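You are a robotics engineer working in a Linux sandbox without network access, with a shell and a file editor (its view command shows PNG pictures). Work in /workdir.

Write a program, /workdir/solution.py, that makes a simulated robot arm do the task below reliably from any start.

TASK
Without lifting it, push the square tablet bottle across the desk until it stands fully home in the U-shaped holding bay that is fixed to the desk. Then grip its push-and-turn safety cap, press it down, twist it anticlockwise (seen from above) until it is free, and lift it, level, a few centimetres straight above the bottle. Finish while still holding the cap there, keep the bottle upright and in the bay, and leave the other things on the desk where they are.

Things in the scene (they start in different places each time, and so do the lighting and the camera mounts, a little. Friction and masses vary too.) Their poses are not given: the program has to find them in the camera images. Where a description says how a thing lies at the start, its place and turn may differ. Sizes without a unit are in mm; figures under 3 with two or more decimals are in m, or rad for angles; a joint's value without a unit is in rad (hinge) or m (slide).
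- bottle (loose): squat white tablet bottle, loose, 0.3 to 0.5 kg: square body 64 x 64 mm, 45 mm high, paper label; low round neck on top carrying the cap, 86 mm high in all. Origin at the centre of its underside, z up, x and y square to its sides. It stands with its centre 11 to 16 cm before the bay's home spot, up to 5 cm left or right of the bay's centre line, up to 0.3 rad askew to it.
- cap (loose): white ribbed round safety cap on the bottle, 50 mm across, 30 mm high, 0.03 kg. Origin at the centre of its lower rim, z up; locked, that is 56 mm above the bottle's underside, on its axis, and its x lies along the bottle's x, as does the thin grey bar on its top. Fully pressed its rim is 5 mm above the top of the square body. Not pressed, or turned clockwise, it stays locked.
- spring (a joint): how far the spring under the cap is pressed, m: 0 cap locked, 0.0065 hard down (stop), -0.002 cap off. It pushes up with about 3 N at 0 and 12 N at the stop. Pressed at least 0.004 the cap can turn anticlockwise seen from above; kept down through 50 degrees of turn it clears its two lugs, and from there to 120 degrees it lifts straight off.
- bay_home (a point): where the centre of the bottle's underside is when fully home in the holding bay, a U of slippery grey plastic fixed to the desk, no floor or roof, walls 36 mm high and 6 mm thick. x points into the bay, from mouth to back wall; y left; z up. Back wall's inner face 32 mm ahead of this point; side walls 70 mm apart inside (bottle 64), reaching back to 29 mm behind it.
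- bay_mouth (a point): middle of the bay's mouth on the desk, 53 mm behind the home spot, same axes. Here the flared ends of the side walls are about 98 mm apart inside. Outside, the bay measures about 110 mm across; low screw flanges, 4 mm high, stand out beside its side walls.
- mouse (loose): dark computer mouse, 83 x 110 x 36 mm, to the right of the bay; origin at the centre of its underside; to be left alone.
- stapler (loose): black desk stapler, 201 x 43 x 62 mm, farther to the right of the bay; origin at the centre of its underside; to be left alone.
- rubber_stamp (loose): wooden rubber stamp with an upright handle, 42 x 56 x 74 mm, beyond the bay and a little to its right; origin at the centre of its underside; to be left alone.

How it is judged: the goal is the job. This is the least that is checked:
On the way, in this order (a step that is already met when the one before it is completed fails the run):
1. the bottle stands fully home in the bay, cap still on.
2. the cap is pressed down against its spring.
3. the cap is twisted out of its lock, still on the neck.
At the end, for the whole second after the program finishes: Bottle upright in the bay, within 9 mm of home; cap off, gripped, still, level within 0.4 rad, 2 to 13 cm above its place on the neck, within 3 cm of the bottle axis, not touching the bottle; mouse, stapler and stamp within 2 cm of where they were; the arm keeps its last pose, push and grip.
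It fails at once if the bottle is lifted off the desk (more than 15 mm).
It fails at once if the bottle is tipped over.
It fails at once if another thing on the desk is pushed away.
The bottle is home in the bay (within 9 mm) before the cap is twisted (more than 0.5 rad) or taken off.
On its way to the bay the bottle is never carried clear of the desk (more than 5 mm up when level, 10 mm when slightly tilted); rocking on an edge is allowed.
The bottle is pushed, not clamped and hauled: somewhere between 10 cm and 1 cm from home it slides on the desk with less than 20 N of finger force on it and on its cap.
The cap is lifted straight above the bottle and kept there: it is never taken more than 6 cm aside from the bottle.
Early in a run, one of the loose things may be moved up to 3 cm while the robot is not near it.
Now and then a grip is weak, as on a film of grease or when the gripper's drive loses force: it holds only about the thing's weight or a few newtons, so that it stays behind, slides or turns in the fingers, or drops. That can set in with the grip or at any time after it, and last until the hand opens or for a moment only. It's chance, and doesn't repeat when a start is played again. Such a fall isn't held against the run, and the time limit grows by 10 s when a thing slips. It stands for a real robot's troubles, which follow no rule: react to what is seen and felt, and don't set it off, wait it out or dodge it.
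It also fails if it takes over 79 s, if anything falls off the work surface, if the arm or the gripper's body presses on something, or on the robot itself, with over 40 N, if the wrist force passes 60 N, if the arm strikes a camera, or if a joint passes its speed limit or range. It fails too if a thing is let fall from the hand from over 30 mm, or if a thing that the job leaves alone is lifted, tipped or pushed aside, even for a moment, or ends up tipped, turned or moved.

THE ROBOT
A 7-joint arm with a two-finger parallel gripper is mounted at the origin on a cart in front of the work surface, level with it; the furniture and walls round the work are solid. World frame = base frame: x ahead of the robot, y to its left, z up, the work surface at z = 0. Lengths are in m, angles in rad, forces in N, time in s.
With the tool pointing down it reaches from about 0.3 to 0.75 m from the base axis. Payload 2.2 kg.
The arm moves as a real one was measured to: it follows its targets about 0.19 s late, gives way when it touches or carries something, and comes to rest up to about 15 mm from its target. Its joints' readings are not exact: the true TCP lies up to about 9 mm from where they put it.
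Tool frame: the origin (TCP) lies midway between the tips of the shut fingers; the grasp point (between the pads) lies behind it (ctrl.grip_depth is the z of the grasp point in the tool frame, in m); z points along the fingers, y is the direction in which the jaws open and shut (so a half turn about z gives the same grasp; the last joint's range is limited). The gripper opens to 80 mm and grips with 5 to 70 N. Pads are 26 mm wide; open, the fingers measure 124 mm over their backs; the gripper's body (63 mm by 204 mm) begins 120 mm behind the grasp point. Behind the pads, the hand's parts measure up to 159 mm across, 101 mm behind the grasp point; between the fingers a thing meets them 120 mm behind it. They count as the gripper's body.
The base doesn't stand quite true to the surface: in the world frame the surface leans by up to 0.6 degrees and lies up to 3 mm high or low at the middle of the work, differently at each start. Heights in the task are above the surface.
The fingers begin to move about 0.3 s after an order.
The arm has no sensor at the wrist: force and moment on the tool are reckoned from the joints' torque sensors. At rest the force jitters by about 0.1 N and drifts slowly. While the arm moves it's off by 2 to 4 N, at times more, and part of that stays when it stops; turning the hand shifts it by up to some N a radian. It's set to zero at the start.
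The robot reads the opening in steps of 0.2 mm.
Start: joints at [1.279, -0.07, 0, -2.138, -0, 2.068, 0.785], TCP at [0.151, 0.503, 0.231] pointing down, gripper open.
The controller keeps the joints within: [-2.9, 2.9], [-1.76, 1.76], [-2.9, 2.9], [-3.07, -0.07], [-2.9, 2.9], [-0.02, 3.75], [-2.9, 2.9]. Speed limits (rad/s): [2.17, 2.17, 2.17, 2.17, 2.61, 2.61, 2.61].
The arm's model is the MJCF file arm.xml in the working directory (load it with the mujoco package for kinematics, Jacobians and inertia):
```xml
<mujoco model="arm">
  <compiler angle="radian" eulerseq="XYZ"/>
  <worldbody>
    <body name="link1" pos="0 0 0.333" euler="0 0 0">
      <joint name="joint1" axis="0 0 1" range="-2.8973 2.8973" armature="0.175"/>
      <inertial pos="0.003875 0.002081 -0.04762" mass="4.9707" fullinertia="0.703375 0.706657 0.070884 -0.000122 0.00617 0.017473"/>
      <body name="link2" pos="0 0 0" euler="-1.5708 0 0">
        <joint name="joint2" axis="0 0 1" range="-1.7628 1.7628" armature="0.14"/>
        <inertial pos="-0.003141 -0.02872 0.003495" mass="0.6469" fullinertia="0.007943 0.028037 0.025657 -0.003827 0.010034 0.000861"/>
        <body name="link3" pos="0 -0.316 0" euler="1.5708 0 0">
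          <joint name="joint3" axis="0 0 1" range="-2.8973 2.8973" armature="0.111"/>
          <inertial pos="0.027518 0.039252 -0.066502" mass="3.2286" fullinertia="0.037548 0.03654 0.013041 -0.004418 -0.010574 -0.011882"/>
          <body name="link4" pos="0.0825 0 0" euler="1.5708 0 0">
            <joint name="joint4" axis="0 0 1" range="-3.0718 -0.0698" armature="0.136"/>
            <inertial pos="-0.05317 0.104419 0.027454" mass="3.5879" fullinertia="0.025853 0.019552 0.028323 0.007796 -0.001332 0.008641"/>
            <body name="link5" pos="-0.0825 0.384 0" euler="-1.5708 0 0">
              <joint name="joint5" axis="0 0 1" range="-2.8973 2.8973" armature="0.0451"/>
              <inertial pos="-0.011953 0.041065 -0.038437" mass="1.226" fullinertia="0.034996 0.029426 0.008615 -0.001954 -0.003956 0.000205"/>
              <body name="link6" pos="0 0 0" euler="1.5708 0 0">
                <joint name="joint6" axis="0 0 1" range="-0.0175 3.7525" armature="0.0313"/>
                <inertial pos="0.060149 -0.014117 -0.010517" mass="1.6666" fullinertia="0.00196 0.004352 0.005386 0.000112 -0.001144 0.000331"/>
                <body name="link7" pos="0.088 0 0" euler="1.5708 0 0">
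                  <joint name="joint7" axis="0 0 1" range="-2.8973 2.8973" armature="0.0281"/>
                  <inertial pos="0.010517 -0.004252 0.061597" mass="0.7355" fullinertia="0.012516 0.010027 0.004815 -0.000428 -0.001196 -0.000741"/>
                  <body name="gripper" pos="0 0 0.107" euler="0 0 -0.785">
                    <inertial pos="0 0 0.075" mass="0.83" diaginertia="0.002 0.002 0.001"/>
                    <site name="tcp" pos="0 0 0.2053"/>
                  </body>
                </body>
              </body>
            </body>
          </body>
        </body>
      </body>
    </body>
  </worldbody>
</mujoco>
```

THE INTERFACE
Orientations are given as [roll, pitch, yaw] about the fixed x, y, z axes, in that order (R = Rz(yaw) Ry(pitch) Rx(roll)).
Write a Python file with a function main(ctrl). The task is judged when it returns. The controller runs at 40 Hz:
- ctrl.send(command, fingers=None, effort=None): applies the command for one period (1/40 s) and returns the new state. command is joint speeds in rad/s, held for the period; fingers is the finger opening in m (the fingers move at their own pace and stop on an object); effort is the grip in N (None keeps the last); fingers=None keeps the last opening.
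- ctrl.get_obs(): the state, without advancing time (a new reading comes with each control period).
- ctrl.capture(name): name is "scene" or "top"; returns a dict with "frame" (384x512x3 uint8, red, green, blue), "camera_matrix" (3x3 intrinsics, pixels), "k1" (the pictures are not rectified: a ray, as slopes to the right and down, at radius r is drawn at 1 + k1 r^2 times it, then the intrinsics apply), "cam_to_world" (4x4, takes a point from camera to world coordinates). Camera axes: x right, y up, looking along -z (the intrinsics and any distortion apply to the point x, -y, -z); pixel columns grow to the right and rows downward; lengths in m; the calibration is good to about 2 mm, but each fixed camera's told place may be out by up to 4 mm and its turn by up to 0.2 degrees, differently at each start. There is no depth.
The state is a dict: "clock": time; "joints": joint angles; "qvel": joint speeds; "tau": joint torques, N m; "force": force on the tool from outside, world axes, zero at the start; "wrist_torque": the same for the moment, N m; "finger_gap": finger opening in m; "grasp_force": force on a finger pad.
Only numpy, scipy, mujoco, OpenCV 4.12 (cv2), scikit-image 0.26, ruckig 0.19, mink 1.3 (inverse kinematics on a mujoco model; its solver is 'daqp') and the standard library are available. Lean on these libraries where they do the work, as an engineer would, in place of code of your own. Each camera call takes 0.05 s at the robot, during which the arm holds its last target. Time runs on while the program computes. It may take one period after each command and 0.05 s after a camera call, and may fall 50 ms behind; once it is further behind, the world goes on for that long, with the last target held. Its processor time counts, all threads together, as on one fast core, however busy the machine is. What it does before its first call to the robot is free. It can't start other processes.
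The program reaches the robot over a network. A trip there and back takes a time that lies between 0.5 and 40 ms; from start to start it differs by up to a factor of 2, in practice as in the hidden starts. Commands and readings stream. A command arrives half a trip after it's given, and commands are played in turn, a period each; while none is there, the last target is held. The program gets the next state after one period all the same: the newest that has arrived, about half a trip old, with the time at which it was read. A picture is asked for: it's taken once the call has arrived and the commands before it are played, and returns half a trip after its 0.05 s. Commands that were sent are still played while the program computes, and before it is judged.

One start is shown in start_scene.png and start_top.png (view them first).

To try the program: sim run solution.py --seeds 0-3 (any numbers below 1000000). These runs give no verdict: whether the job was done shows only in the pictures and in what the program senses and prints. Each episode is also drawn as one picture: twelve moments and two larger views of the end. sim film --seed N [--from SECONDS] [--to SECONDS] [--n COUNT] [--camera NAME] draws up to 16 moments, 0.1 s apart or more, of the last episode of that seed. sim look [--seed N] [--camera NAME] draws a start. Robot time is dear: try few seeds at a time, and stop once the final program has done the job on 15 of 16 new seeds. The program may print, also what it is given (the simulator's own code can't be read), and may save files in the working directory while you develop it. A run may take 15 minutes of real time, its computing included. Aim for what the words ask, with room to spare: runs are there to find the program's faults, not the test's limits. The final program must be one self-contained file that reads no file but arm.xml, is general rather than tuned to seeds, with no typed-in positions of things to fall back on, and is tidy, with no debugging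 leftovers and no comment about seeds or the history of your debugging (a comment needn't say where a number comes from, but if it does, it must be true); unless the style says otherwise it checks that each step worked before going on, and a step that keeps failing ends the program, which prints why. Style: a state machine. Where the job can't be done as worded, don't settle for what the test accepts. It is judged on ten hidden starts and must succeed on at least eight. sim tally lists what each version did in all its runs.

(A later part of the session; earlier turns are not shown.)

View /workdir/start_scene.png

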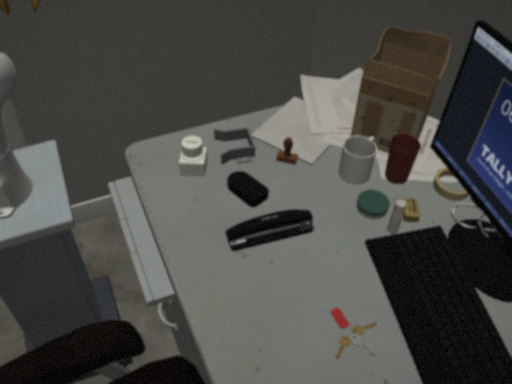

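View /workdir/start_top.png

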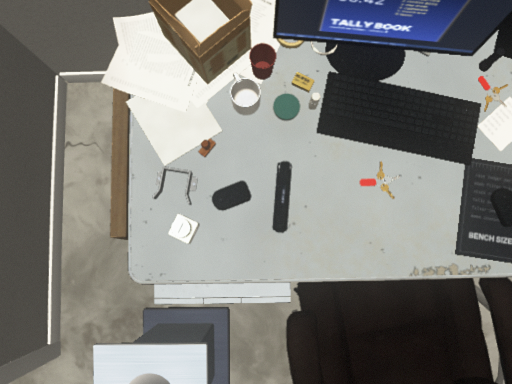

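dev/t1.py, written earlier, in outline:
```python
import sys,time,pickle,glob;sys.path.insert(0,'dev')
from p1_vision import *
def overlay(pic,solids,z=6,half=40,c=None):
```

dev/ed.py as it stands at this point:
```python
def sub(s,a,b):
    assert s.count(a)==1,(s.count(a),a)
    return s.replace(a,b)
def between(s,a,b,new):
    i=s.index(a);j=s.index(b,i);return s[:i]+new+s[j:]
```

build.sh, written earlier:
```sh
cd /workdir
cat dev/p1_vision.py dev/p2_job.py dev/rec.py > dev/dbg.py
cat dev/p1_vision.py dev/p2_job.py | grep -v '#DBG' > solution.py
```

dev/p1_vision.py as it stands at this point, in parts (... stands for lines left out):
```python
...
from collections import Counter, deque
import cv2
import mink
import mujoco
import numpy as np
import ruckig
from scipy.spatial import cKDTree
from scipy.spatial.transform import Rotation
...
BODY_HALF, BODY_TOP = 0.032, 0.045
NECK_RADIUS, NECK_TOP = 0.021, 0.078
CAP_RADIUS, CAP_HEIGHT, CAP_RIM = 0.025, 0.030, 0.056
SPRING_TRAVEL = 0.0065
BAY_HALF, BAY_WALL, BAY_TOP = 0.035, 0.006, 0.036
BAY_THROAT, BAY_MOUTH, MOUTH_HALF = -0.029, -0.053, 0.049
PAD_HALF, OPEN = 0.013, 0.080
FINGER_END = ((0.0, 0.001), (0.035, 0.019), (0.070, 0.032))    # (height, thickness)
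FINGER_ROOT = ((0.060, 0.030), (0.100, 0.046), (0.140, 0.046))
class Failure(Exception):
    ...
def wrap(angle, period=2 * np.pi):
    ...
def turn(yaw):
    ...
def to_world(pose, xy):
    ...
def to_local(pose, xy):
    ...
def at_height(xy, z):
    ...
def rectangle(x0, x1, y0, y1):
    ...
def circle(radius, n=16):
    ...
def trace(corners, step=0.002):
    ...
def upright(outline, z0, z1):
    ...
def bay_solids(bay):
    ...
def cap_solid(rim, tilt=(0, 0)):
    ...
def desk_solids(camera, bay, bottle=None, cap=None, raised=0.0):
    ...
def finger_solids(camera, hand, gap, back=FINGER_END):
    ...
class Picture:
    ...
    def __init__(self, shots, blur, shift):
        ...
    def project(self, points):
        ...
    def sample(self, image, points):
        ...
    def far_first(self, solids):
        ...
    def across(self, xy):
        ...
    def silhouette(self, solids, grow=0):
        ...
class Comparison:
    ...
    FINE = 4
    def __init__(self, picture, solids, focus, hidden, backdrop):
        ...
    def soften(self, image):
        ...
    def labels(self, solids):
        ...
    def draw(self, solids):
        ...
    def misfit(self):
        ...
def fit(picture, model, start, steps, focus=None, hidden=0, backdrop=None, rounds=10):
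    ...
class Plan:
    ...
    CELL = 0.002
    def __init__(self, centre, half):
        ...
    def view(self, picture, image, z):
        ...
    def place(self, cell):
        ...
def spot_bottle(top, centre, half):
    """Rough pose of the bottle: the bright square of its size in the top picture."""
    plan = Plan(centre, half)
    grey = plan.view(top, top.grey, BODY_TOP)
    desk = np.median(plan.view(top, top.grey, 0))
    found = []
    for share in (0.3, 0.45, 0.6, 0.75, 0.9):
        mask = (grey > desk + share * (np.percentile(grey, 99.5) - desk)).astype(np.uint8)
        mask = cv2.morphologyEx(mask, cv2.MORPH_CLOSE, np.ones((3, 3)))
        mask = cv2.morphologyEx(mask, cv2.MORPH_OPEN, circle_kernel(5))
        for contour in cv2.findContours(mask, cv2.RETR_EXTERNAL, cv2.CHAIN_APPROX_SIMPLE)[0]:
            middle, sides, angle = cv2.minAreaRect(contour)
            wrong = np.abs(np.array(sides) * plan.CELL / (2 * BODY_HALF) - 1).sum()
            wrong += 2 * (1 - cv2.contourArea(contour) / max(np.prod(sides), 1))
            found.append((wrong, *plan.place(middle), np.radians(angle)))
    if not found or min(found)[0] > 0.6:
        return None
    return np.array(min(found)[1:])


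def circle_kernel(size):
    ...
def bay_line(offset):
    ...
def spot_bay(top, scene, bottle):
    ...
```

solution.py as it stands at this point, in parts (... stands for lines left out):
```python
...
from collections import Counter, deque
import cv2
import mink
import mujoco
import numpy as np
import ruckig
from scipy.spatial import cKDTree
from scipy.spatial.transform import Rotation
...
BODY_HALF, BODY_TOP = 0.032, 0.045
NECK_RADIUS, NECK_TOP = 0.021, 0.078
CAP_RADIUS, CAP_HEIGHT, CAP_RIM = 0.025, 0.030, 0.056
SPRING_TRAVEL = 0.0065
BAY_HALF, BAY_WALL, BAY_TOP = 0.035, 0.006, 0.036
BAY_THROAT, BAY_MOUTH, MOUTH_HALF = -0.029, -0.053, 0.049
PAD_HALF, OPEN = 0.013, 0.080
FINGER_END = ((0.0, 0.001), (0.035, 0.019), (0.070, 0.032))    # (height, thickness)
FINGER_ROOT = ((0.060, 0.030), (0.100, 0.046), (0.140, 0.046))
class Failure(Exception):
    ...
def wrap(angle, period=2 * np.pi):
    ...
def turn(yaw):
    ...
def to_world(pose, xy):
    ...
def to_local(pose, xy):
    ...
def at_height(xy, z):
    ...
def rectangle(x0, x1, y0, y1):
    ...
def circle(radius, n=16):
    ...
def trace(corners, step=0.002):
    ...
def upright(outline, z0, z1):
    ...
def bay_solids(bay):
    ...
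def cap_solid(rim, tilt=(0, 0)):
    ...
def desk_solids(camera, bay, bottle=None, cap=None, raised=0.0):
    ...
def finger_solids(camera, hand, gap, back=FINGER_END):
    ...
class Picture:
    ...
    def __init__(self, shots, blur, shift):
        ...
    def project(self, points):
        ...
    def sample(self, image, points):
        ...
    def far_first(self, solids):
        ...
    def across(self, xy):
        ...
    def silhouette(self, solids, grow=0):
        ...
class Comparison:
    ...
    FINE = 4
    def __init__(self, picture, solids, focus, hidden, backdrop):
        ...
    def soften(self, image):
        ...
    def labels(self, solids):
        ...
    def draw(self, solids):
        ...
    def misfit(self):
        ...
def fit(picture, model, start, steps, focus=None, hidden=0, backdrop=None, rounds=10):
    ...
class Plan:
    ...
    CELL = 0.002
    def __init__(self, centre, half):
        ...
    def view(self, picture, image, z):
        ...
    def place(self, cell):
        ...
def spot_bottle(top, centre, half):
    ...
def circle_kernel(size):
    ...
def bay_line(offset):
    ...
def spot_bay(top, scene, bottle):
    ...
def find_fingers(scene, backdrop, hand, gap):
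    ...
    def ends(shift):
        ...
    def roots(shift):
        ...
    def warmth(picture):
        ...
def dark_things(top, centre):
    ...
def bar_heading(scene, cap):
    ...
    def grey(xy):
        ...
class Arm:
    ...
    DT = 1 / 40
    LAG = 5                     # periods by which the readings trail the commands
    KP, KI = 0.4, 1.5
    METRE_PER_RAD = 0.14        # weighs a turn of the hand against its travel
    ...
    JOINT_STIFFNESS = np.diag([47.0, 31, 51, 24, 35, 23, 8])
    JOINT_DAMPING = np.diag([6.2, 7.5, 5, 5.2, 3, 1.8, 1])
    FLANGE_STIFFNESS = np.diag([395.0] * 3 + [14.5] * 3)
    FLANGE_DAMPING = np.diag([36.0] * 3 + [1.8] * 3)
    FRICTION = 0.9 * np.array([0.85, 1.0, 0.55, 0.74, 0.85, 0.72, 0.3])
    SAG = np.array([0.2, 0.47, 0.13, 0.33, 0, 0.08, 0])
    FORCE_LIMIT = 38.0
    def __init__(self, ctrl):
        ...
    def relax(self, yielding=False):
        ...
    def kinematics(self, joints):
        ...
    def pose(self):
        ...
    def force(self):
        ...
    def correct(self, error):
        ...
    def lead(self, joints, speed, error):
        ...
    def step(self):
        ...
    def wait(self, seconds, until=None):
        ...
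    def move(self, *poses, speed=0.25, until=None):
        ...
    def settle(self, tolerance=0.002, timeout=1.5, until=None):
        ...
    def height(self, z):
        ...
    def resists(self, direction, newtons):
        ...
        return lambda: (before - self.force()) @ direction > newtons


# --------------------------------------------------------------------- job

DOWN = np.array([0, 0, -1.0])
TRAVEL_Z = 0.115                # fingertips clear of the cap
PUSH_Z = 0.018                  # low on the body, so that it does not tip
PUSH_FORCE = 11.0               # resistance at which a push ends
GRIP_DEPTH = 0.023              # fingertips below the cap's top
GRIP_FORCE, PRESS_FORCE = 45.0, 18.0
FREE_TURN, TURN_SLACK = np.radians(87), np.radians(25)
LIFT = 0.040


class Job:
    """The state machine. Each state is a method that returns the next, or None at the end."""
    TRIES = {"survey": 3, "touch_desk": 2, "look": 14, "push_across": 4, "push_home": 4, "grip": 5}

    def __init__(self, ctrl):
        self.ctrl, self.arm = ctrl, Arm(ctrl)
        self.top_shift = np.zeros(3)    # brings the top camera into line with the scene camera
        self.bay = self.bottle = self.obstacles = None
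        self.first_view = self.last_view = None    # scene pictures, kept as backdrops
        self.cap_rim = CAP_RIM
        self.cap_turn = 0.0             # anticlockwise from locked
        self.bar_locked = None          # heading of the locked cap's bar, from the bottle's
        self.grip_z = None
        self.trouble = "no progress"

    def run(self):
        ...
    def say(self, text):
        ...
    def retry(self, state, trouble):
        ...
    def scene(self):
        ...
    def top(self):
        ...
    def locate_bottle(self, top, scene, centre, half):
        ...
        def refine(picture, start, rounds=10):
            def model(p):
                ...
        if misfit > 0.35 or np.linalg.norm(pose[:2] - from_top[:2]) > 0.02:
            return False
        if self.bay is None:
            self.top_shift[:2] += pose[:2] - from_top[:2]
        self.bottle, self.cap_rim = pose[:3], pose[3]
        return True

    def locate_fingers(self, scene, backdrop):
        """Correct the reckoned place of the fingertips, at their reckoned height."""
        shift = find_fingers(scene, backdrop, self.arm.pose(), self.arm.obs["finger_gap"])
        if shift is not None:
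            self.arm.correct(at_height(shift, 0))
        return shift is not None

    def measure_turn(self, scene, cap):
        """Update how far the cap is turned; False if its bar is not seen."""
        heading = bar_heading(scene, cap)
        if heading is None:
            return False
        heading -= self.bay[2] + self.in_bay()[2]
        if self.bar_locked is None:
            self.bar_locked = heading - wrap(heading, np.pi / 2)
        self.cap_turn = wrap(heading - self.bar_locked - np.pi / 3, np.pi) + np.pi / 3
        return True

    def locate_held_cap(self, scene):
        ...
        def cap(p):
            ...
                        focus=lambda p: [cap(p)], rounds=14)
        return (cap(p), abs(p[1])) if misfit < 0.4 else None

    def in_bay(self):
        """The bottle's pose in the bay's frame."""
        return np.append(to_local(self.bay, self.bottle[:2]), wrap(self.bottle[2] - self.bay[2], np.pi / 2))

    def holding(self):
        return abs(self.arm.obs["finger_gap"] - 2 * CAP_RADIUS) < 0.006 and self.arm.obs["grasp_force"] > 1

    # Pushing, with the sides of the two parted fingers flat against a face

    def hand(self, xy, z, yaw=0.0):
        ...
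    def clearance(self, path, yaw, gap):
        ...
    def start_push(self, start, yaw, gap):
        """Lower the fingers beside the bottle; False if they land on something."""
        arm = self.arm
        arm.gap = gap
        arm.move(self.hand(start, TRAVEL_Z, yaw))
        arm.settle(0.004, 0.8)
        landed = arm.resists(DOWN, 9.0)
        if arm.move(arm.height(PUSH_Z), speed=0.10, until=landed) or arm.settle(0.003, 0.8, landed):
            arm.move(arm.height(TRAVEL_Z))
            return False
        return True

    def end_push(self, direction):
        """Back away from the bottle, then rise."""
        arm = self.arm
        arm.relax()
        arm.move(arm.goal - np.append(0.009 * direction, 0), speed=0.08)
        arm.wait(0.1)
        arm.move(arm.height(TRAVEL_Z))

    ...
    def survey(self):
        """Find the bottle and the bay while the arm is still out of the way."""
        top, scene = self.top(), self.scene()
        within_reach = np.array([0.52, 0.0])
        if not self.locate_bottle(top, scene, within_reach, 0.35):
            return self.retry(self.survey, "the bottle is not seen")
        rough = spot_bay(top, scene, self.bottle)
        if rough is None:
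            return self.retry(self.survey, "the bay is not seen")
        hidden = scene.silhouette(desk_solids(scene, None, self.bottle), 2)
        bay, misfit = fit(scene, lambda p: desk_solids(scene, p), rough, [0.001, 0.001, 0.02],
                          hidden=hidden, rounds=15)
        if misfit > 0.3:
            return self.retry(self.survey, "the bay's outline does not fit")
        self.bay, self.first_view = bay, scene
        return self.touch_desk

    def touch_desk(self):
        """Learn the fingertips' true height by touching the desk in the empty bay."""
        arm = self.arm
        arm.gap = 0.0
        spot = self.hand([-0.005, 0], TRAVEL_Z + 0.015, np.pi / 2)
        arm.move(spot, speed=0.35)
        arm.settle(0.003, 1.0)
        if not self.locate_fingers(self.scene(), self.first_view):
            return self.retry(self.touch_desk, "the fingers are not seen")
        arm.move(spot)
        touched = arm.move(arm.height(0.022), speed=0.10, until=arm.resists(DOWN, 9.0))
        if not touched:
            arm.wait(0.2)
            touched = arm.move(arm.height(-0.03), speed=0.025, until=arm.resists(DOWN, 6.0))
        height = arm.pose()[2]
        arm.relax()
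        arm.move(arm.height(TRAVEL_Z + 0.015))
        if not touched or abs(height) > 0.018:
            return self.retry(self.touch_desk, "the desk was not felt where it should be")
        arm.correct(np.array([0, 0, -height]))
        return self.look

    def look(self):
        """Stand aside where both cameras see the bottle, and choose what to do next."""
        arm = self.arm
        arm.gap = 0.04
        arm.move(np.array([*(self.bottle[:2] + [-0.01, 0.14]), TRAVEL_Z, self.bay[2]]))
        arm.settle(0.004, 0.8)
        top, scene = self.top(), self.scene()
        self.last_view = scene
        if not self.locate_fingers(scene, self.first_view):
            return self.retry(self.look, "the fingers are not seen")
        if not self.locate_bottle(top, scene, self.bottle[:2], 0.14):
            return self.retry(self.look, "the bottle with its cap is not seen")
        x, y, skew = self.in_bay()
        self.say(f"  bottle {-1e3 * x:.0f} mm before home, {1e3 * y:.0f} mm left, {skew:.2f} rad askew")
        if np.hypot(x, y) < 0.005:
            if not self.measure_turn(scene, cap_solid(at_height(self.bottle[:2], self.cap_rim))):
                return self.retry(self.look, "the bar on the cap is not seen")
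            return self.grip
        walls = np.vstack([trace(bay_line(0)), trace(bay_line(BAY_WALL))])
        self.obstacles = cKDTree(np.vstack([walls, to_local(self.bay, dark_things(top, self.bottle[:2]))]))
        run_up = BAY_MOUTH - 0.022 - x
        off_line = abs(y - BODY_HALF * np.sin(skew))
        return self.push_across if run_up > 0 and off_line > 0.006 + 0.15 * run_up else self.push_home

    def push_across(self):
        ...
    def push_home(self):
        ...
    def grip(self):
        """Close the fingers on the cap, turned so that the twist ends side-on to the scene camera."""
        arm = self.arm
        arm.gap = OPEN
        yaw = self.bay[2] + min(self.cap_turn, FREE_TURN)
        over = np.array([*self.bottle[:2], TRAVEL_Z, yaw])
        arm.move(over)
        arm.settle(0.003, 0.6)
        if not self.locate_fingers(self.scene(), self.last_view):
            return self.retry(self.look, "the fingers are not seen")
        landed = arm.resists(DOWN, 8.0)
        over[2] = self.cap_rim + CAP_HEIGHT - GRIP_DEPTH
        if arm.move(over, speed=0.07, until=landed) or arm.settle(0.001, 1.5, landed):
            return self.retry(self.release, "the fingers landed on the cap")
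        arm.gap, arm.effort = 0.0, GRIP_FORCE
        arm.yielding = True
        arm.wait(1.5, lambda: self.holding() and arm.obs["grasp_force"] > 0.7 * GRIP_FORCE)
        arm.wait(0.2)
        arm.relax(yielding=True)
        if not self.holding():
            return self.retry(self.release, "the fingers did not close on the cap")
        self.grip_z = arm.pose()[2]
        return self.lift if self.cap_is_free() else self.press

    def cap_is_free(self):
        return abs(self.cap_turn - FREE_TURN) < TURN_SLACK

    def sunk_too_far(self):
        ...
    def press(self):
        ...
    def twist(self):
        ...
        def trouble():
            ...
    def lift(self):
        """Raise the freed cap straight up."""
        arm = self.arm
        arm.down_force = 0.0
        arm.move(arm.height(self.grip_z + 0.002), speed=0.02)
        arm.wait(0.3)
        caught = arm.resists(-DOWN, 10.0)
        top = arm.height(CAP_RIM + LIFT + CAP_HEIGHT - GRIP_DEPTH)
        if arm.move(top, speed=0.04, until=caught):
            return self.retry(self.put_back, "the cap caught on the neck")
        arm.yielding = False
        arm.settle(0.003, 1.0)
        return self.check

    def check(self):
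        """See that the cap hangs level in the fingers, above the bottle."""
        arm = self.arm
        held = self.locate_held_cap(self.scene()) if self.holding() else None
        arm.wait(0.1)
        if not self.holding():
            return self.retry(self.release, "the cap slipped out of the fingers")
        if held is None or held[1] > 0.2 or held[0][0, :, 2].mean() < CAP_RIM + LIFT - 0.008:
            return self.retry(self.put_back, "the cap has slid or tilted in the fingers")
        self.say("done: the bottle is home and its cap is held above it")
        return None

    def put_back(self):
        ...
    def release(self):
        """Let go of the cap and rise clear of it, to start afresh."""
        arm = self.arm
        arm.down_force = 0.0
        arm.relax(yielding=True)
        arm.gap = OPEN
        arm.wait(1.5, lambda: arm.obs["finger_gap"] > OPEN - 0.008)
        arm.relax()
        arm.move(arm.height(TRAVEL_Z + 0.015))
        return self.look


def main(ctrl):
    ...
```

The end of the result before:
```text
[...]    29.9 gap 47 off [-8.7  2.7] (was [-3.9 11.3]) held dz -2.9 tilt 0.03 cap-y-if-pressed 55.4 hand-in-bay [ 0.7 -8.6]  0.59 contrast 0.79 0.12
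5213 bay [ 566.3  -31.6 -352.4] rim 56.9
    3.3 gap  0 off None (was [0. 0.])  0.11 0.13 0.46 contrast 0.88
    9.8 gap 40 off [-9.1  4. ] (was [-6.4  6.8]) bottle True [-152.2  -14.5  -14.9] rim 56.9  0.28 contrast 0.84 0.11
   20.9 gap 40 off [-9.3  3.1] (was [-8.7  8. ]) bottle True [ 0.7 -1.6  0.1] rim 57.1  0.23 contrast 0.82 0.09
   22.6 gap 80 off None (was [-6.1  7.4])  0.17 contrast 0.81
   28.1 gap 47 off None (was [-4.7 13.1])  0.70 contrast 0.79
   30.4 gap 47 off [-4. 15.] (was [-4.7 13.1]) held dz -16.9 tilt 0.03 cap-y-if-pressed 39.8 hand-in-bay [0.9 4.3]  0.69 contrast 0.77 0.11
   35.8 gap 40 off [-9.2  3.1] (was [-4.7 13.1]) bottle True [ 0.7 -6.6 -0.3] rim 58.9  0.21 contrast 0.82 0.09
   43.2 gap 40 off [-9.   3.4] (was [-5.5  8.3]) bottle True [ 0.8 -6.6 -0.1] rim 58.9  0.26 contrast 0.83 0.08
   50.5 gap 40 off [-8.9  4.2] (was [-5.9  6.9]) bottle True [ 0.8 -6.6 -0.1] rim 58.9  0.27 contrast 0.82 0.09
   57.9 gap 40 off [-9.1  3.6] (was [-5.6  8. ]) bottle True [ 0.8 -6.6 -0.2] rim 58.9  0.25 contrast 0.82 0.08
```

```bash
cd /workdir; cat > dev/t9.py <<'E'
import sys,pickle;sys.path.insert(0,'dev')
from t1 import overlay,sheet
from dbg import *
np.set_printoptions(precision=4,suppress=True)
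ims=[]
for name in ('5213','1017'):
    L,P=pickle.load(open(f'data/r_{name}.pkl','rb'));bay,b=P[-1][4:6]
    first=Picture([P[1][1],P[2][1]],1.,0);sc=Picture([P[3][1],P[4][1]],1.,0)
    find_fingers(sc,first,P[3][3],P[3][2]['finger_gap'])
    for i0,i1,bl in ((0,-1,.6),(1,-2,1.)):
        t0=Picture([P[i0][1]],bl,0);t1=Picture([P[i1][1]],bl,0)
        y0=bay+([.003,-.001,0] if name=='5213' and bl<1 else 0)
        y,m=fit(t0,lambda p:desk_solids(t0,p),y0,[.001,.001,.02],rounds=20)
        p,m2=fit(t1,lambda p:desk_solids(t1,p[:3],p[3:6],cap_solid(at_height(p[3:5],.058 if name=='5213' else .056))),[*y,*y[:2],b[2]],[.001,.001,.02]*2,rounds=20)
        print(name,bl,y,m,p,m2,to_local(p[:3],p[3:5]),to_local(y,p[3:5]))
        ims+=[overlay(t0,bay_solids(y),8,28),overlay(t1,desk_solids(t1,p[:3],p[3:]),8,28)]
sheet(ims,'pics/a.png')
E
python dev/t9.py
```

View /workdir/pics/a.png

```text
           fingers rough [-0.012 -0.   ] [-0.0049  0.0112] misfit 0.41 contrast 0.87
5213 0.6 [ 0.5698 -0.033  -0.3545] 0.3285690464746958 [ 0.5692 -0.0332 -0.3564  0.5682 -0.0369  1.2112] 0.1765593138369318 [ 0.0003 -0.0038] [-0.0001 -0.0041]
5213 1.0 [ 0.5665 -0.0316 -0.353 ] 0.13738768587962583 [ 0.5656 -0.0323 -0.3572  0.5652 -0.0371  1.2164] 0.0929707628556069 [ 0.0014 -0.0046] [ 0.0007 -0.0056]
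           fingers rough [-0.006  0.006] [-0.0079 -0.003 ] misfit 0.18 contrast 0.88
1017 0.6 [ 0.5934 -0.1621 -0.3818] 0.24776388249809944 [ 0.5927 -0.1621 -0.3842  0.5913 -0.1649  1.1889] 0.17068097204714114 [-0.0002 -0.0031] [-0.0009 -0.0033]
1017 1.0 [ 0.5917 -0.1615 -0.3765] 0.10708891440144816 [ 0.5911 -0.1621 -0.3812  0.59   -0.1656  1.2008] 0.12522764175664752 [ 0.0003 -0.0036] [-0.0001 -0.0045]
```

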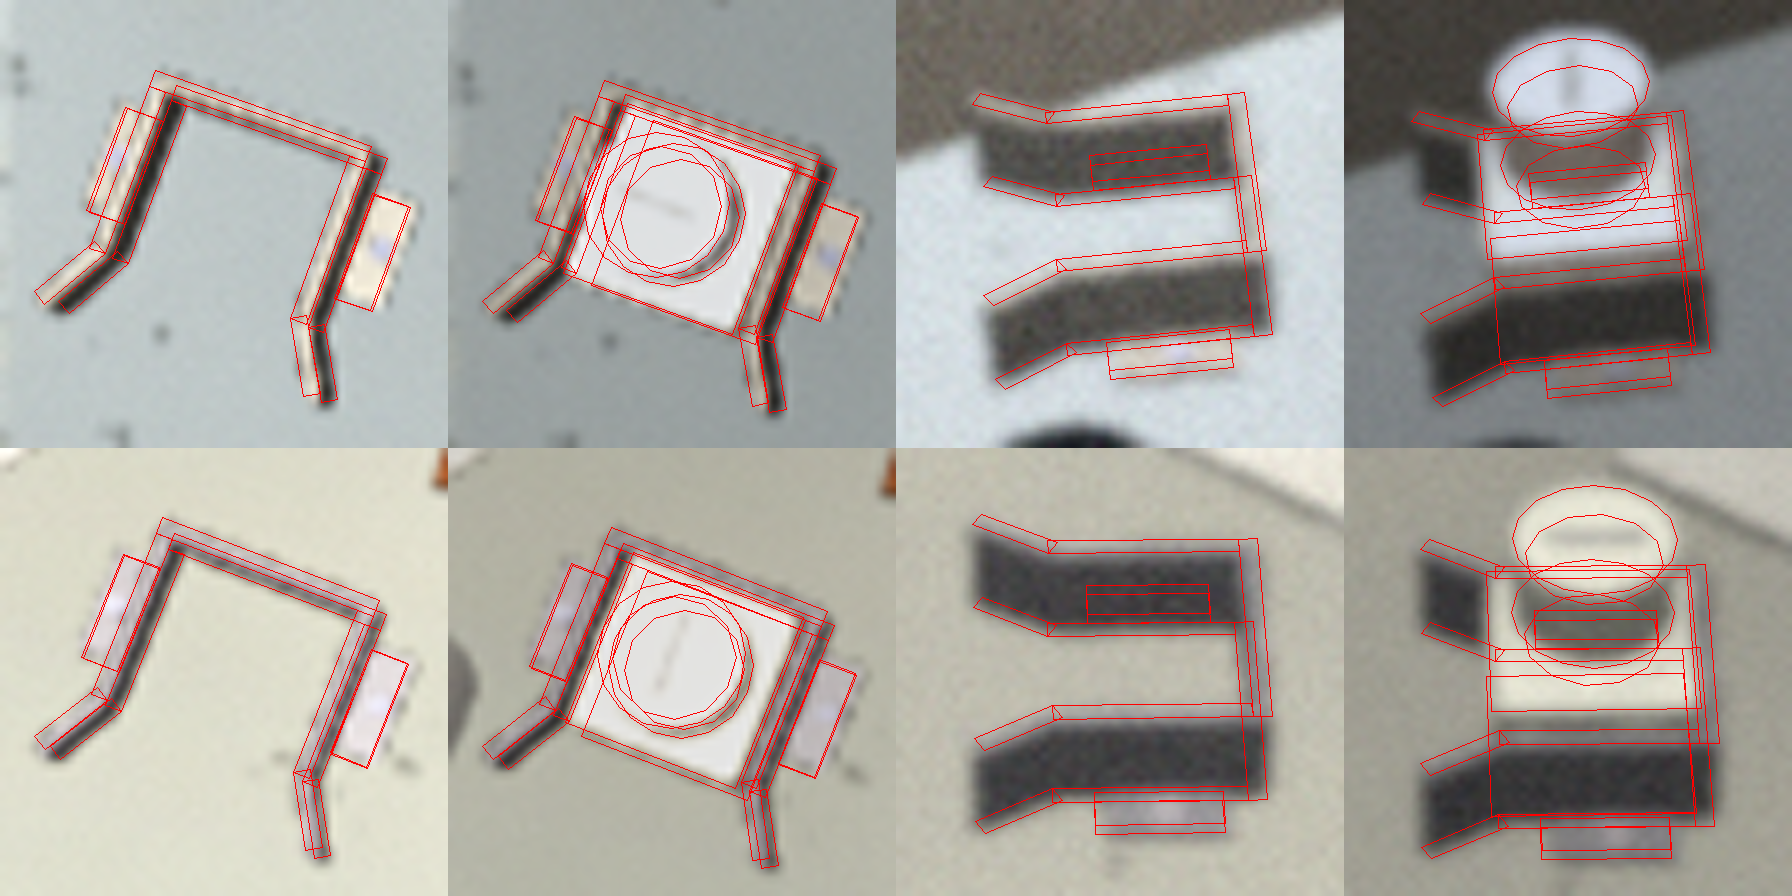

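```bash
cd /workdir; python - <<'E'
import sys,pickle;sys.path.insert(0,'dev')
from ed import *
L,P=pickle.load(open('data/r_1017.pkl','rb'))
print([(round(l['clock'],2),round(l['grasp_force'],1),round(l['finger_gap']*1e3,1)) for l in L if 24.8<l['clock']<26.3][::3])
v=open('dev/p1_vision.py').read()
v=sub(v,'for share in (0.3, 0.45, 0.6, 0.75, 0.9):','for share in np.arange(0.2, 0.95, 0.08):')
open('dev/p1_vision.py','w').write(v)
s=open('dev/p2_job.py').read()
s=sub(s,'LIFT = 0.040','LIFT = 0.045')
s=sub(s,'        self.first_view = self.last_view = None    # scene pictures, kept as backdrops\n','        self.backdrop = None            # scene picture without the arm\n')
s=sub(s,'self.bay, self.first_view = bay, scene','self.bay, self.backdrop = bay, scene')
s=between(s,'    def locate_fingers','    def measure_turn','''    def stand_aside(self):
        """Move to where both cameras see the bottle and correct the fingers' reckoned place.

        Returns the scene picture, or None if the fingers are not seen in it.
        """
        arm = self.arm
        arm.gap = OPEN / 2
        arm.move(np.array([*(self.bottle[:2] + ASIDE), TRAVEL_Z, self.bay[2]]), speed=0.3)
        arm.settle(0.004, 0.8)
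        scene = self.scene()
        shift = find_fingers(scene, self.backdrop, arm.pose(), arm.obs["finger_gap"])
        if shift is None:
            return None
        arm.correct(at_height(shift, 0))
        return scene

''')
s=sub(s,'PUSH_Z = 0.018 ','ASIDE = np.array([-0.01, 0.14])  # from the bottle to where the hand hides it from neither camera\nPUSH_Z = 0.018 ')
s=between(s,'''        arm.gap = 0.0
        spot =''','        touched = arm.move(arm.height(0.022)','''        if self.stand_aside() is None:
            return self.retry(self.touch_desk, "the fingers are not seen")
        arm.gap = 0.0
        arm.move(self.hand([-0.002, 0], TRAVEL_Z, np.pi / 2))
        arm.settle(0.004, 0.6)
''')
s=sub(s,'''        if not touched:
            arm.wait(0.2)
''','''        if not touched:
''')
s=sub(s,'''        arm.move(arm.height(TRAVEL_Z + 0.015))
        if not touched''','''        arm.move(arm.height(TRAVEL_Z))
        if not touched''')
s=between(s,'''        """Stand aside where both''','''        x, y, skew = self.in_bay()
        self.say''','''        """See where the bottle and its cap are now, and choose what to do next."""
        scene = self.stand_aside()
        if scene is None:
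            return self.retry(self.look, "the fingers are not seen")
        top = self.top()
        if not self.locate_bottle(top, scene, self.bottle[:2], 0.14):
            return self.retry(self.look, "the bottle with its cap is not seen")
''')
s=sub(s,'if np.hypot(x, y) < 0.005:','if abs(x) < 0.004 and abs(y) < BAY_HALF / 2:    # the side walls hold it to the centre line')
s=between(s,'        yaw = self.bay[2] + min','        landed = arm.resists(DOWN, 8.0)','''        x, y, _ = self.in_bay()
        play = BAY_HALF - BODY_HALF
        over = self.hand([x, np.clip(y, -play, play)], max(TRAVEL_Z, self.cap_rim + 0.045), self.cap_turn)
        arm.move(over)
        arm.settle(0.003, 0.6)
''')
s=between(s,'    def holding','    # Pushing','''    def cap_between_fingers(self):
        return abs(self.arm.obs["finger_gap"] - 2 * CAP_RADIUS) < 0.006

    def holding(self):
        return self.cap_between_fingers() and self.arm.obs["grasp_force"] > GRIP_FORCE / 2

''')
s=sub(s,'lambda: self.holding() and arm.obs["grasp_force"] > 0.7 * GRIP_FORCE','self.holding')
s=sub(s,'"the fingers did not close on the cap"','"the fingers have no firm hold of the cap"')
s=sub(s,'''        return abs(self.cap_turn - FREE_TURN) < TURN_SLACK
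''','''        """True if the cap is turned clear of its lugs, or lies on top of them."""
        return abs(self.cap_turn - FREE_TURN) < TURN_SLACK or self.cap_rim > CAP_RIM + 0.008
''')
s=sub(s,'top = arm.height(CAP_RIM + LIFT + CAP_HEIGHT - GRIP_DEPTH)','top = arm.height(CAP_RIM + LIFT + CAP_HEIGHT - GRIP_DEPTH)')
s=between(s,'        """See that the cap hangs','        self.say("done','''        """See that the cap hangs level and still in the fingers, above the bottle."""
        arm, drops = self.arm, []
        for pause in (0.3, 0.05):
            held = self.locate_held_cap(self.scene()) if self.holding() else None
            if held:
                drops.append(arm.pose()[2] + GRIP_DEPTH - held[0][1, :, 2].mean())
                arm.wait(pause)
            if not self.cap_between_fingers():
                return self.retry(self.release, "the cap slipped out of the fingers")
            if not (held and self.holding()) or held[1] > 0.25 or drops[-1] > min(0.011, drops[0] + 0.002):
                return self.retry(self.put_back, "the cap is loose in the fingers")
''')
open('dev/p2_job.py','w').write(s)
E
sh dev/build.sh; time sim run dev/dbg.py --seeds 3-8 | grep -v 'fingers rough'
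```

```text
[(24.81, 0.0, 64.3), (24.88, 1.0, 56.8), (24.96, 2.8, 49.4), (25.03, 45.0, 47.3), (25.11, 45.0, 47.3), (25.18, 18.7, 47.3), (25.26, 2.6, 49.4), (25.33, 2.2, 49.6), (25.41, 2.2, 49.6), (25.48, 2.2, 49.6), (25.56, 2.2, 49.6), (25.63, 2.2, 49.6), (25.71, 2.2, 49.6), (25.78, 3.1, 49.6), (25.86, 2.0, 50.1), (25.93, 2.3, 49.9), (26.01, 2.0, 49.9), (26.08, 0.3, 52.0), (26.16, 0.0, 58.5), (26.23, 0.0, 65.7)]
seed 3: ran (33.8 s, 0.28 s of it while the program computed)
  peaks (forces smoothed over 0.04 s; joint_speed as a share of its limit): {'wrist_N': 22.73, 'joint_speed': 0.68}
  printed:
      0.0 s  survey
      0.0 s    bottle [ 0.4482 -0.115   0.9924  0.0557] top [ 0.4504 -0.113   0.9842] misfit 0.13
      0.0 s    bay [ 0.5916 -0.1615 -0.375 ] rough [ 0.5902 -0.163  -0.3416] misfit 0.09
      0.0 s  touch_desk
      8.0 s    touch 0.0006
      9.1 s  look
     11.1 s    bottle [ 0.4482 -0.1149  0.993   0.0556] top [ 0.4481 -0.1154  0.9834] misfit 0.13
     11.1 s    bottle 150 mm before home, -9 mm left, -0.20 rad askew
     11.1 s  push_home
     19.1 s    stopped [ 0.0008 -0.    ] force [-7.8  0.4  2.3]
     20.7 s  look
     22.0 s    bottle [ 0.5915 -0.162   1.2034  0.0565] top [ 0.5907 -0.1631  1.2011] misfit 0.12
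     22.0 s    bottle -0 mm before home, -1 mm left, 0.01 rad askew
     22.0 s    turn -1
     22.0 s  grip
     25.8 s    grip moved [-0.0009 -0.0029 -0.0006 -0.0017] gap 0.047328
     25.8 s  press
     26.8 s    pressed 0.0072 force [-0.  -1.3 16.2] rest -1.1 cmd 18.0
     26.8 s  twist
     29.1 s    held [ 0.0542 -0.0249 -0.0008] expected 0.0489 misfit 0.14
     29.1 s    turn 89
     29.1 s  lift
     31.7 s  check
     31.7 s    held [ 0.1045 -0.0302 -0.0002] expected 0.1005 misfit 0.17
     32.1 s    held [ 0.1046 -0.0308 -0.0004] expected 0.1005 misfit 0.17
     32.3 s  done: the bottle is home and its cap is held above it
    data/r_1017.pkl
seed 4: ran (39.48 s, 0.2 s of it while the program computed)
  peaks (forces smoothed over 0.04 s; joint_speed as a share of its limit): {'wrist_N': 22.77, 'joint_speed': 0.72}
  printed:
      0.0 s  survey
      0.0 s    bottle [ 0.4082 -0.1107  1.      0.0567] top [ 0.4097 -0.1089  0.9943] misfit 0.11
      0.0 s    bay [ 0.5337 -0.1464 -0.3743] rough [ 0.5322 -0.1467 -0.3416] misfit 0.11
      0.0 s  touch_desk
      7.9 s    touch 0.0044
      9.0 s  look
     10.9 s    bottle [ 0.4082 -0.111   0.9988  0.057 ] top [ 0.4084 -0.1107  0.9965] misfit 0.11
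     10.9 s    bottle 130 mm before home, -13 mm left, -0.20 rad askew
     10.9 s  push_home
     16.3 s    stopped [-0.0594  0.0006] force [-7.  10.   2.6]
     17.9 s  look
     19.2 s    bottle [ 0.4888 -0.1325  1.1994  0.0571] top [ 0.4885 -0.132   1.1905] misfit 0.10
     19.2 s    bottle 47 mm before home, -4 mm left, 0.00 rad askew
     19.2 s  push_home
     24.8 s    stopped [ 0.0002 -0.0004] force [-6.9 10.2  4.6]
     26.5 s  look
     27.8 s    bottle [ 0.5356 -0.1462  1.1783  0.0562] top [ 0.5343 -0.1466  1.1925] misfit 0.10
     27.8 s    bottle -2 mm before home, 1 mm left, -0.02 rad askew
     27.8 s    turn -1
     27.8 s  grip
     31.5 s    grip moved [-0.0003 -0.0007 -0.0006 -0.0005] gap 0.047328
     31.5 s  press
     32.6 s    pressed 0.0071 force [ 1.8  6.7 17. ] rest -1.5 cmd 18.0
     32.6 s  twist
     34.9 s    held [ 0.0519 -0.0147 -0.0008] expected 0.0486 misfit 0.09
     34.9 s    turn 91
     34.9 s  lift
     37.4 s  check
     37.4 s    held [ 0.1037 -0.0325 -0.0005] expected 0.1006 misfit 0.14
     37.8 s    held [ 0.1037 -0.0354 -0.0006] expected 0.1005 misfit 0.14
     38.0 s  done: the bottle is home and its cap is held above it
    data/r_6116.pkl
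seed 5: ran (33.32 s, 0.34 s of it while the program computed)
  peaks (forces smoothed over 0.04 s; joint_speed as a share of its limit): {'wrist_N': 22.67, 'joint_speed': 0.71}
  printed:
      0.0 s  survey
      0.0 s    bottle [0.4185 0.0074 0.9609 0.0569] top [0.4226 0.0082 0.9397] misfit 0.11
      0.0 s    bay [ 0.5664 -0.0316 -0.3524] rough [ 0.5665 -0.0346 -0.3416] misfit 0.13
      0.0 s  touch_desk
      7.5 s    touch 0.0033
      8.6 s  look
     10.6 s    bottle [0.4185 0.0074 0.9559 0.0569] top [0.4185 0.0074 0.9409] misfit 0.11
     10.6 s    bottle 152 mm before home, -14 mm left, -0.26 rad askew
     10.6 s  push_home
     18.7 s    stopped [ 0.0002 -0.0005] force [-5.5  1.   2.3]
     20.4 s  look
     21.6 s    bottle [ 0.5655 -0.0364  1.2123  0.0571] top [ 0.5647 -0.0363  1.2124] misfit 0.09
     21.6 s    bottle -1 mm before home, -5 mm left, -0.01 rad askew
     21.6 s    turn 2
     21.6 s  grip
     25.4 s    grip moved [-0.0001 -0.0007 -0.0006 -0.0004] gap 0.047328
     25.4 s  press
     26.5 s    pressed 0.0071 force [ 5.2 -2.2 18.8] rest 0.5 cmd 18.0
     26.5 s  twist
     28.7 s    held [ 0.0508 -0.0044 -0.001 ] expected 0.0495 misfit 0.10
     28.7 s    turn 88
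     28.7 s  lift
     31.2 s  check
     31.2 s    held [ 0.1013 -0.0086 -0.0005] expected 0.1006 misfit 0.13
     31.7 s    held [ 0.1013 -0.0109 -0.0005] expected 0.1005 misfit 0.13
     31.9 s  done: the bottle is home and its cap is held above it
    data/r_5213.pkl
seed 6: ran (40.35 s, 0.45 s of it while the program computed)
  peaks (forces smoothed over 0.04 s; joint_speed as a share of its limit): {'wrist_N': 21.82, 'joint_speed': 0.77}
  printed:
      0.0 s  survey
      0.0 s    bottle [ 0.4904 -0.1119  1.1035  0.0568] top [ 0.4873 -0.1215  1.1075] misfit 0.11
      0.0 s    bay [ 0.5934 -0.1645 -0.3679] rough [ 0.5884 -0.1759 -0.3416] misfit 0.11
      0.0 s  touch_desk
      8.0 s    touch 0.0045
      9.1 s  look
     11.0 s    bottle [ 0.4904 -0.1121  1.1004  0.057 ] top [ 0.4905 -0.112   1.1087] misfit 0.11
     11.0 s    bottle 115 mm before home, 12 mm left, -0.10 rad askew
     11.0 s  push_across
     11.0 s    room 0.0080 gap 0.03 full 0.0313
     17.1 s  look
     18.8 s    bottle [ 0.4887 -0.1231  1.1967  0.0573] top [ 0.4887 -0.1225  1.2039] misfit 0.12
     18.8 s    bottle 113 mm before home, 1 mm left, -0.01 rad askew
     18.8 s  push_home
     25.8 s    stopped [-0.001  -0.0005] force [-8.9 -1.9  5.4]
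     27.4 s  look
     28.8 s    bottle [ 0.5947 -0.1647  1.2041  0.0574] top [ 0.5941 -0.1633  1.2072] misfit 0.09
     28.8 s    bottle -1 mm before home, 0 mm left, 0.00 rad askew
     28.8 s    turn 0
     28.8 s  grip
     32.5 s    grip moved [ 0.     -0.     -0.0001 -0.    ] gap 0.047328
     32.5 s  press
     33.5 s    pressed 0.0072 force [ 0.8 -4.9 18.8] rest 2.2 cmd 18.0
     33.5 s  twist
     35.8 s    held [ 0.0493 -0.0211 -0.0011] expected 0.0501 misfit 0.12
     35.8 s    turn 90
     35.8 s  lift
     38.3 s  check
     38.3 s    held [ 0.0999 -0.0424 -0.0007] expected 0.1005 misfit 0.15
     38.7 s    held [ 0.1    -0.0458 -0.0008] expected 0.1005 misfit 0.15
     38.9 s  done: the bottle is home and its cap is held above it
    data/r_0680.pkl
seed 7: ran (41.63 s, 0.27 s of it while the program computed)
  peaks (forces smoothed over 0.04 s; joint_speed as a share of its limit): {'wrist_N': 21.74, 'joint_speed': 0.77}
  printed:
      0.0 s  survey
      0.0 s    bottle [ 0.5157 -0.0313  1.0531  0.0569] top [ 0.5127 -0.0338  1.0625] misfit 0.10
      0.0 s    bay [ 0.6004 -0.1515 -0.7148] rough [ 0.5957 -0.1553 -0.6616] misfit 0.11
      0.0 s  touch_desk
      7.9 s    touch 0.0049
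      9.0 s  look
     11.0 s    bottle [ 0.5156 -0.0314  1.0578  0.0569] top [ 0.5157 -0.0315  1.0646] misfit 0.10
     11.0 s    bottle 143 mm before home, 35 mm left, 0.20 rad askew
     11.0 s  push_across
     11.0 s    room 0.0080 gap 0.03 full 0.0688
     17.8 s  look
     19.5 s    bottle [ 0.4876 -0.0569  0.8571  0.0571] top [ 0.488  -0.0572  0.8542] misfit 0.09
     19.5 s    bottle 147 mm before home, -2 mm left, 0.00 rad askew
     19.5 s  push_home
     27.2 s    stopped [ 0.0001 -0.0012] force [-9.3  2.5  3. ]
     28.8 s  look
     30.1 s    bottle [ 0.6016 -0.1518  0.8634  0.0573] top [ 0.6015 -0.1509  0.869 ] misfit 0.08
     30.1 s    bottle -1 mm before home, 1 mm left, 0.01 rad askew
     30.1 s    turn -1
     30.1 s  grip
     33.7 s    grip moved [ 0.0001 -0.0005 -0.0001 -0.    ] gap 0.047328
     33.7 s  press
     34.8 s    pressed 0.0072 force [-1.1 -3.5 19.1] rest 1.9 cmd 18.0
     34.8 s  twist
     37.1 s    held [ 0.0495 -0.0208  0.0001] expected 0.0502 misfit 0.16
     37.1 s    turn 92
     37.1 s  lift
     39.6 s  check
     39.6 s    held [ 0.0997 -0.0411  0.0003] expected 0.1005 misfit 0.18
     40.0 s    held [ 0.0997 -0.0431  0.0003] expected 0.1005 misfit 0.18
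     40.2 s  done: the bottle is home and its cap is held above it
    data/r_7917.pkl
seed 8: ran (41.78 s, 0.52 s of it while the program computed)
  peaks (forces smoothed over 0.04 s; joint_speed as a share of its limit): {'wrist_N': 23.83, 'joint_speed': 0.77}
  printed:
      0.0 s  survey
      0.0 s    bottle [ 0.3825 -0.262   1.4941  0.0561] top [ 0.3789 -0.2611  1.4948] misfit 0.12
      0.0 s    bay [ 0.5118 -0.2311  0.0136] rough [ 0.5065 -0.234  -0.0216] misfit 0.09
      0.0 s  touch_desk
      8.1 s    touch 0.0015
      9.2 s  look
     11.0 s    bottle [ 0.3825 -0.262   1.4947  0.0561] top [ 0.3827 -0.262   1.4998] misfit 0.12
     11.0 s    bottle 130 mm before home, -29 mm left, -0.09 rad askew
     11.0 s  push_across
     11.0 s    room 0.0080 gap 0.03 full 0.0522
     17.8 s  look
     19.7 s    bottle [ 0.3801 -0.2309  1.5801  0.0559] top [ 0.3797 -0.2314  1.5627] misfit 0.12
     19.7 s    bottle 132 mm before home, 2 mm left, -0.00 rad askew
     19.7 s  push_home
     27.2 s    stopped [0.0001 0.    ] force [-12.3   6.7   3.7]
     28.9 s  look
     30.2 s    bottle [ 0.5123 -0.2314  1.5798  0.0561] top [ 0.5121 -0.2313  1.5826] misfit 0.09
     30.2 s    bottle -0 mm before home, -0 mm left, -0.00 rad askew
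     30.2 s    turn 1
     30.2 s  grip
     33.9 s    grip moved [ 0.0001 -0.0003 -0.0001 -0.0003] gap 0.047328
     33.9 s  press
     35.0 s    pressed 0.0071 force [-1.9  7.5 18.6] rest 0.3 cmd 18.0
     35.0 s  twist
     37.2 s    held [ 0.0502 -0.0109 -0.0016] expected 0.0490 misfit 0.20
     37.2 s    turn 88
     37.2 s  lift
     39.7 s  check
     39.7 s    held [ 0.102  -0.0276 -0.0009] expected 0.1006 misfit 0.23
     40.1 s    held [ 0.102  -0.0257 -0.0009] expected 0.1006 misfit 0.23
     40.3 s  done: the bottle is home and its cap is held above it
    data/r_4180.pkl
seed 3 drawn, picture: /workdir/pics/film_22_3.png
seed 4 drawn, picture: /workdir/pics/film_22_4.png
seed 5 drawn, picture: /workdir/pics/film_22_5.png
seed 6 drawn, picture: /workdir/pics/film_22_6.png
seed 7 drawn, picture: /workdir/pics/film_22_7.png
seed 8 drawn, picture: /workdir/pics/film_22_8.png
6 run

real	3m57.095s
user	0m0.071s
sys	0m0.018s
```

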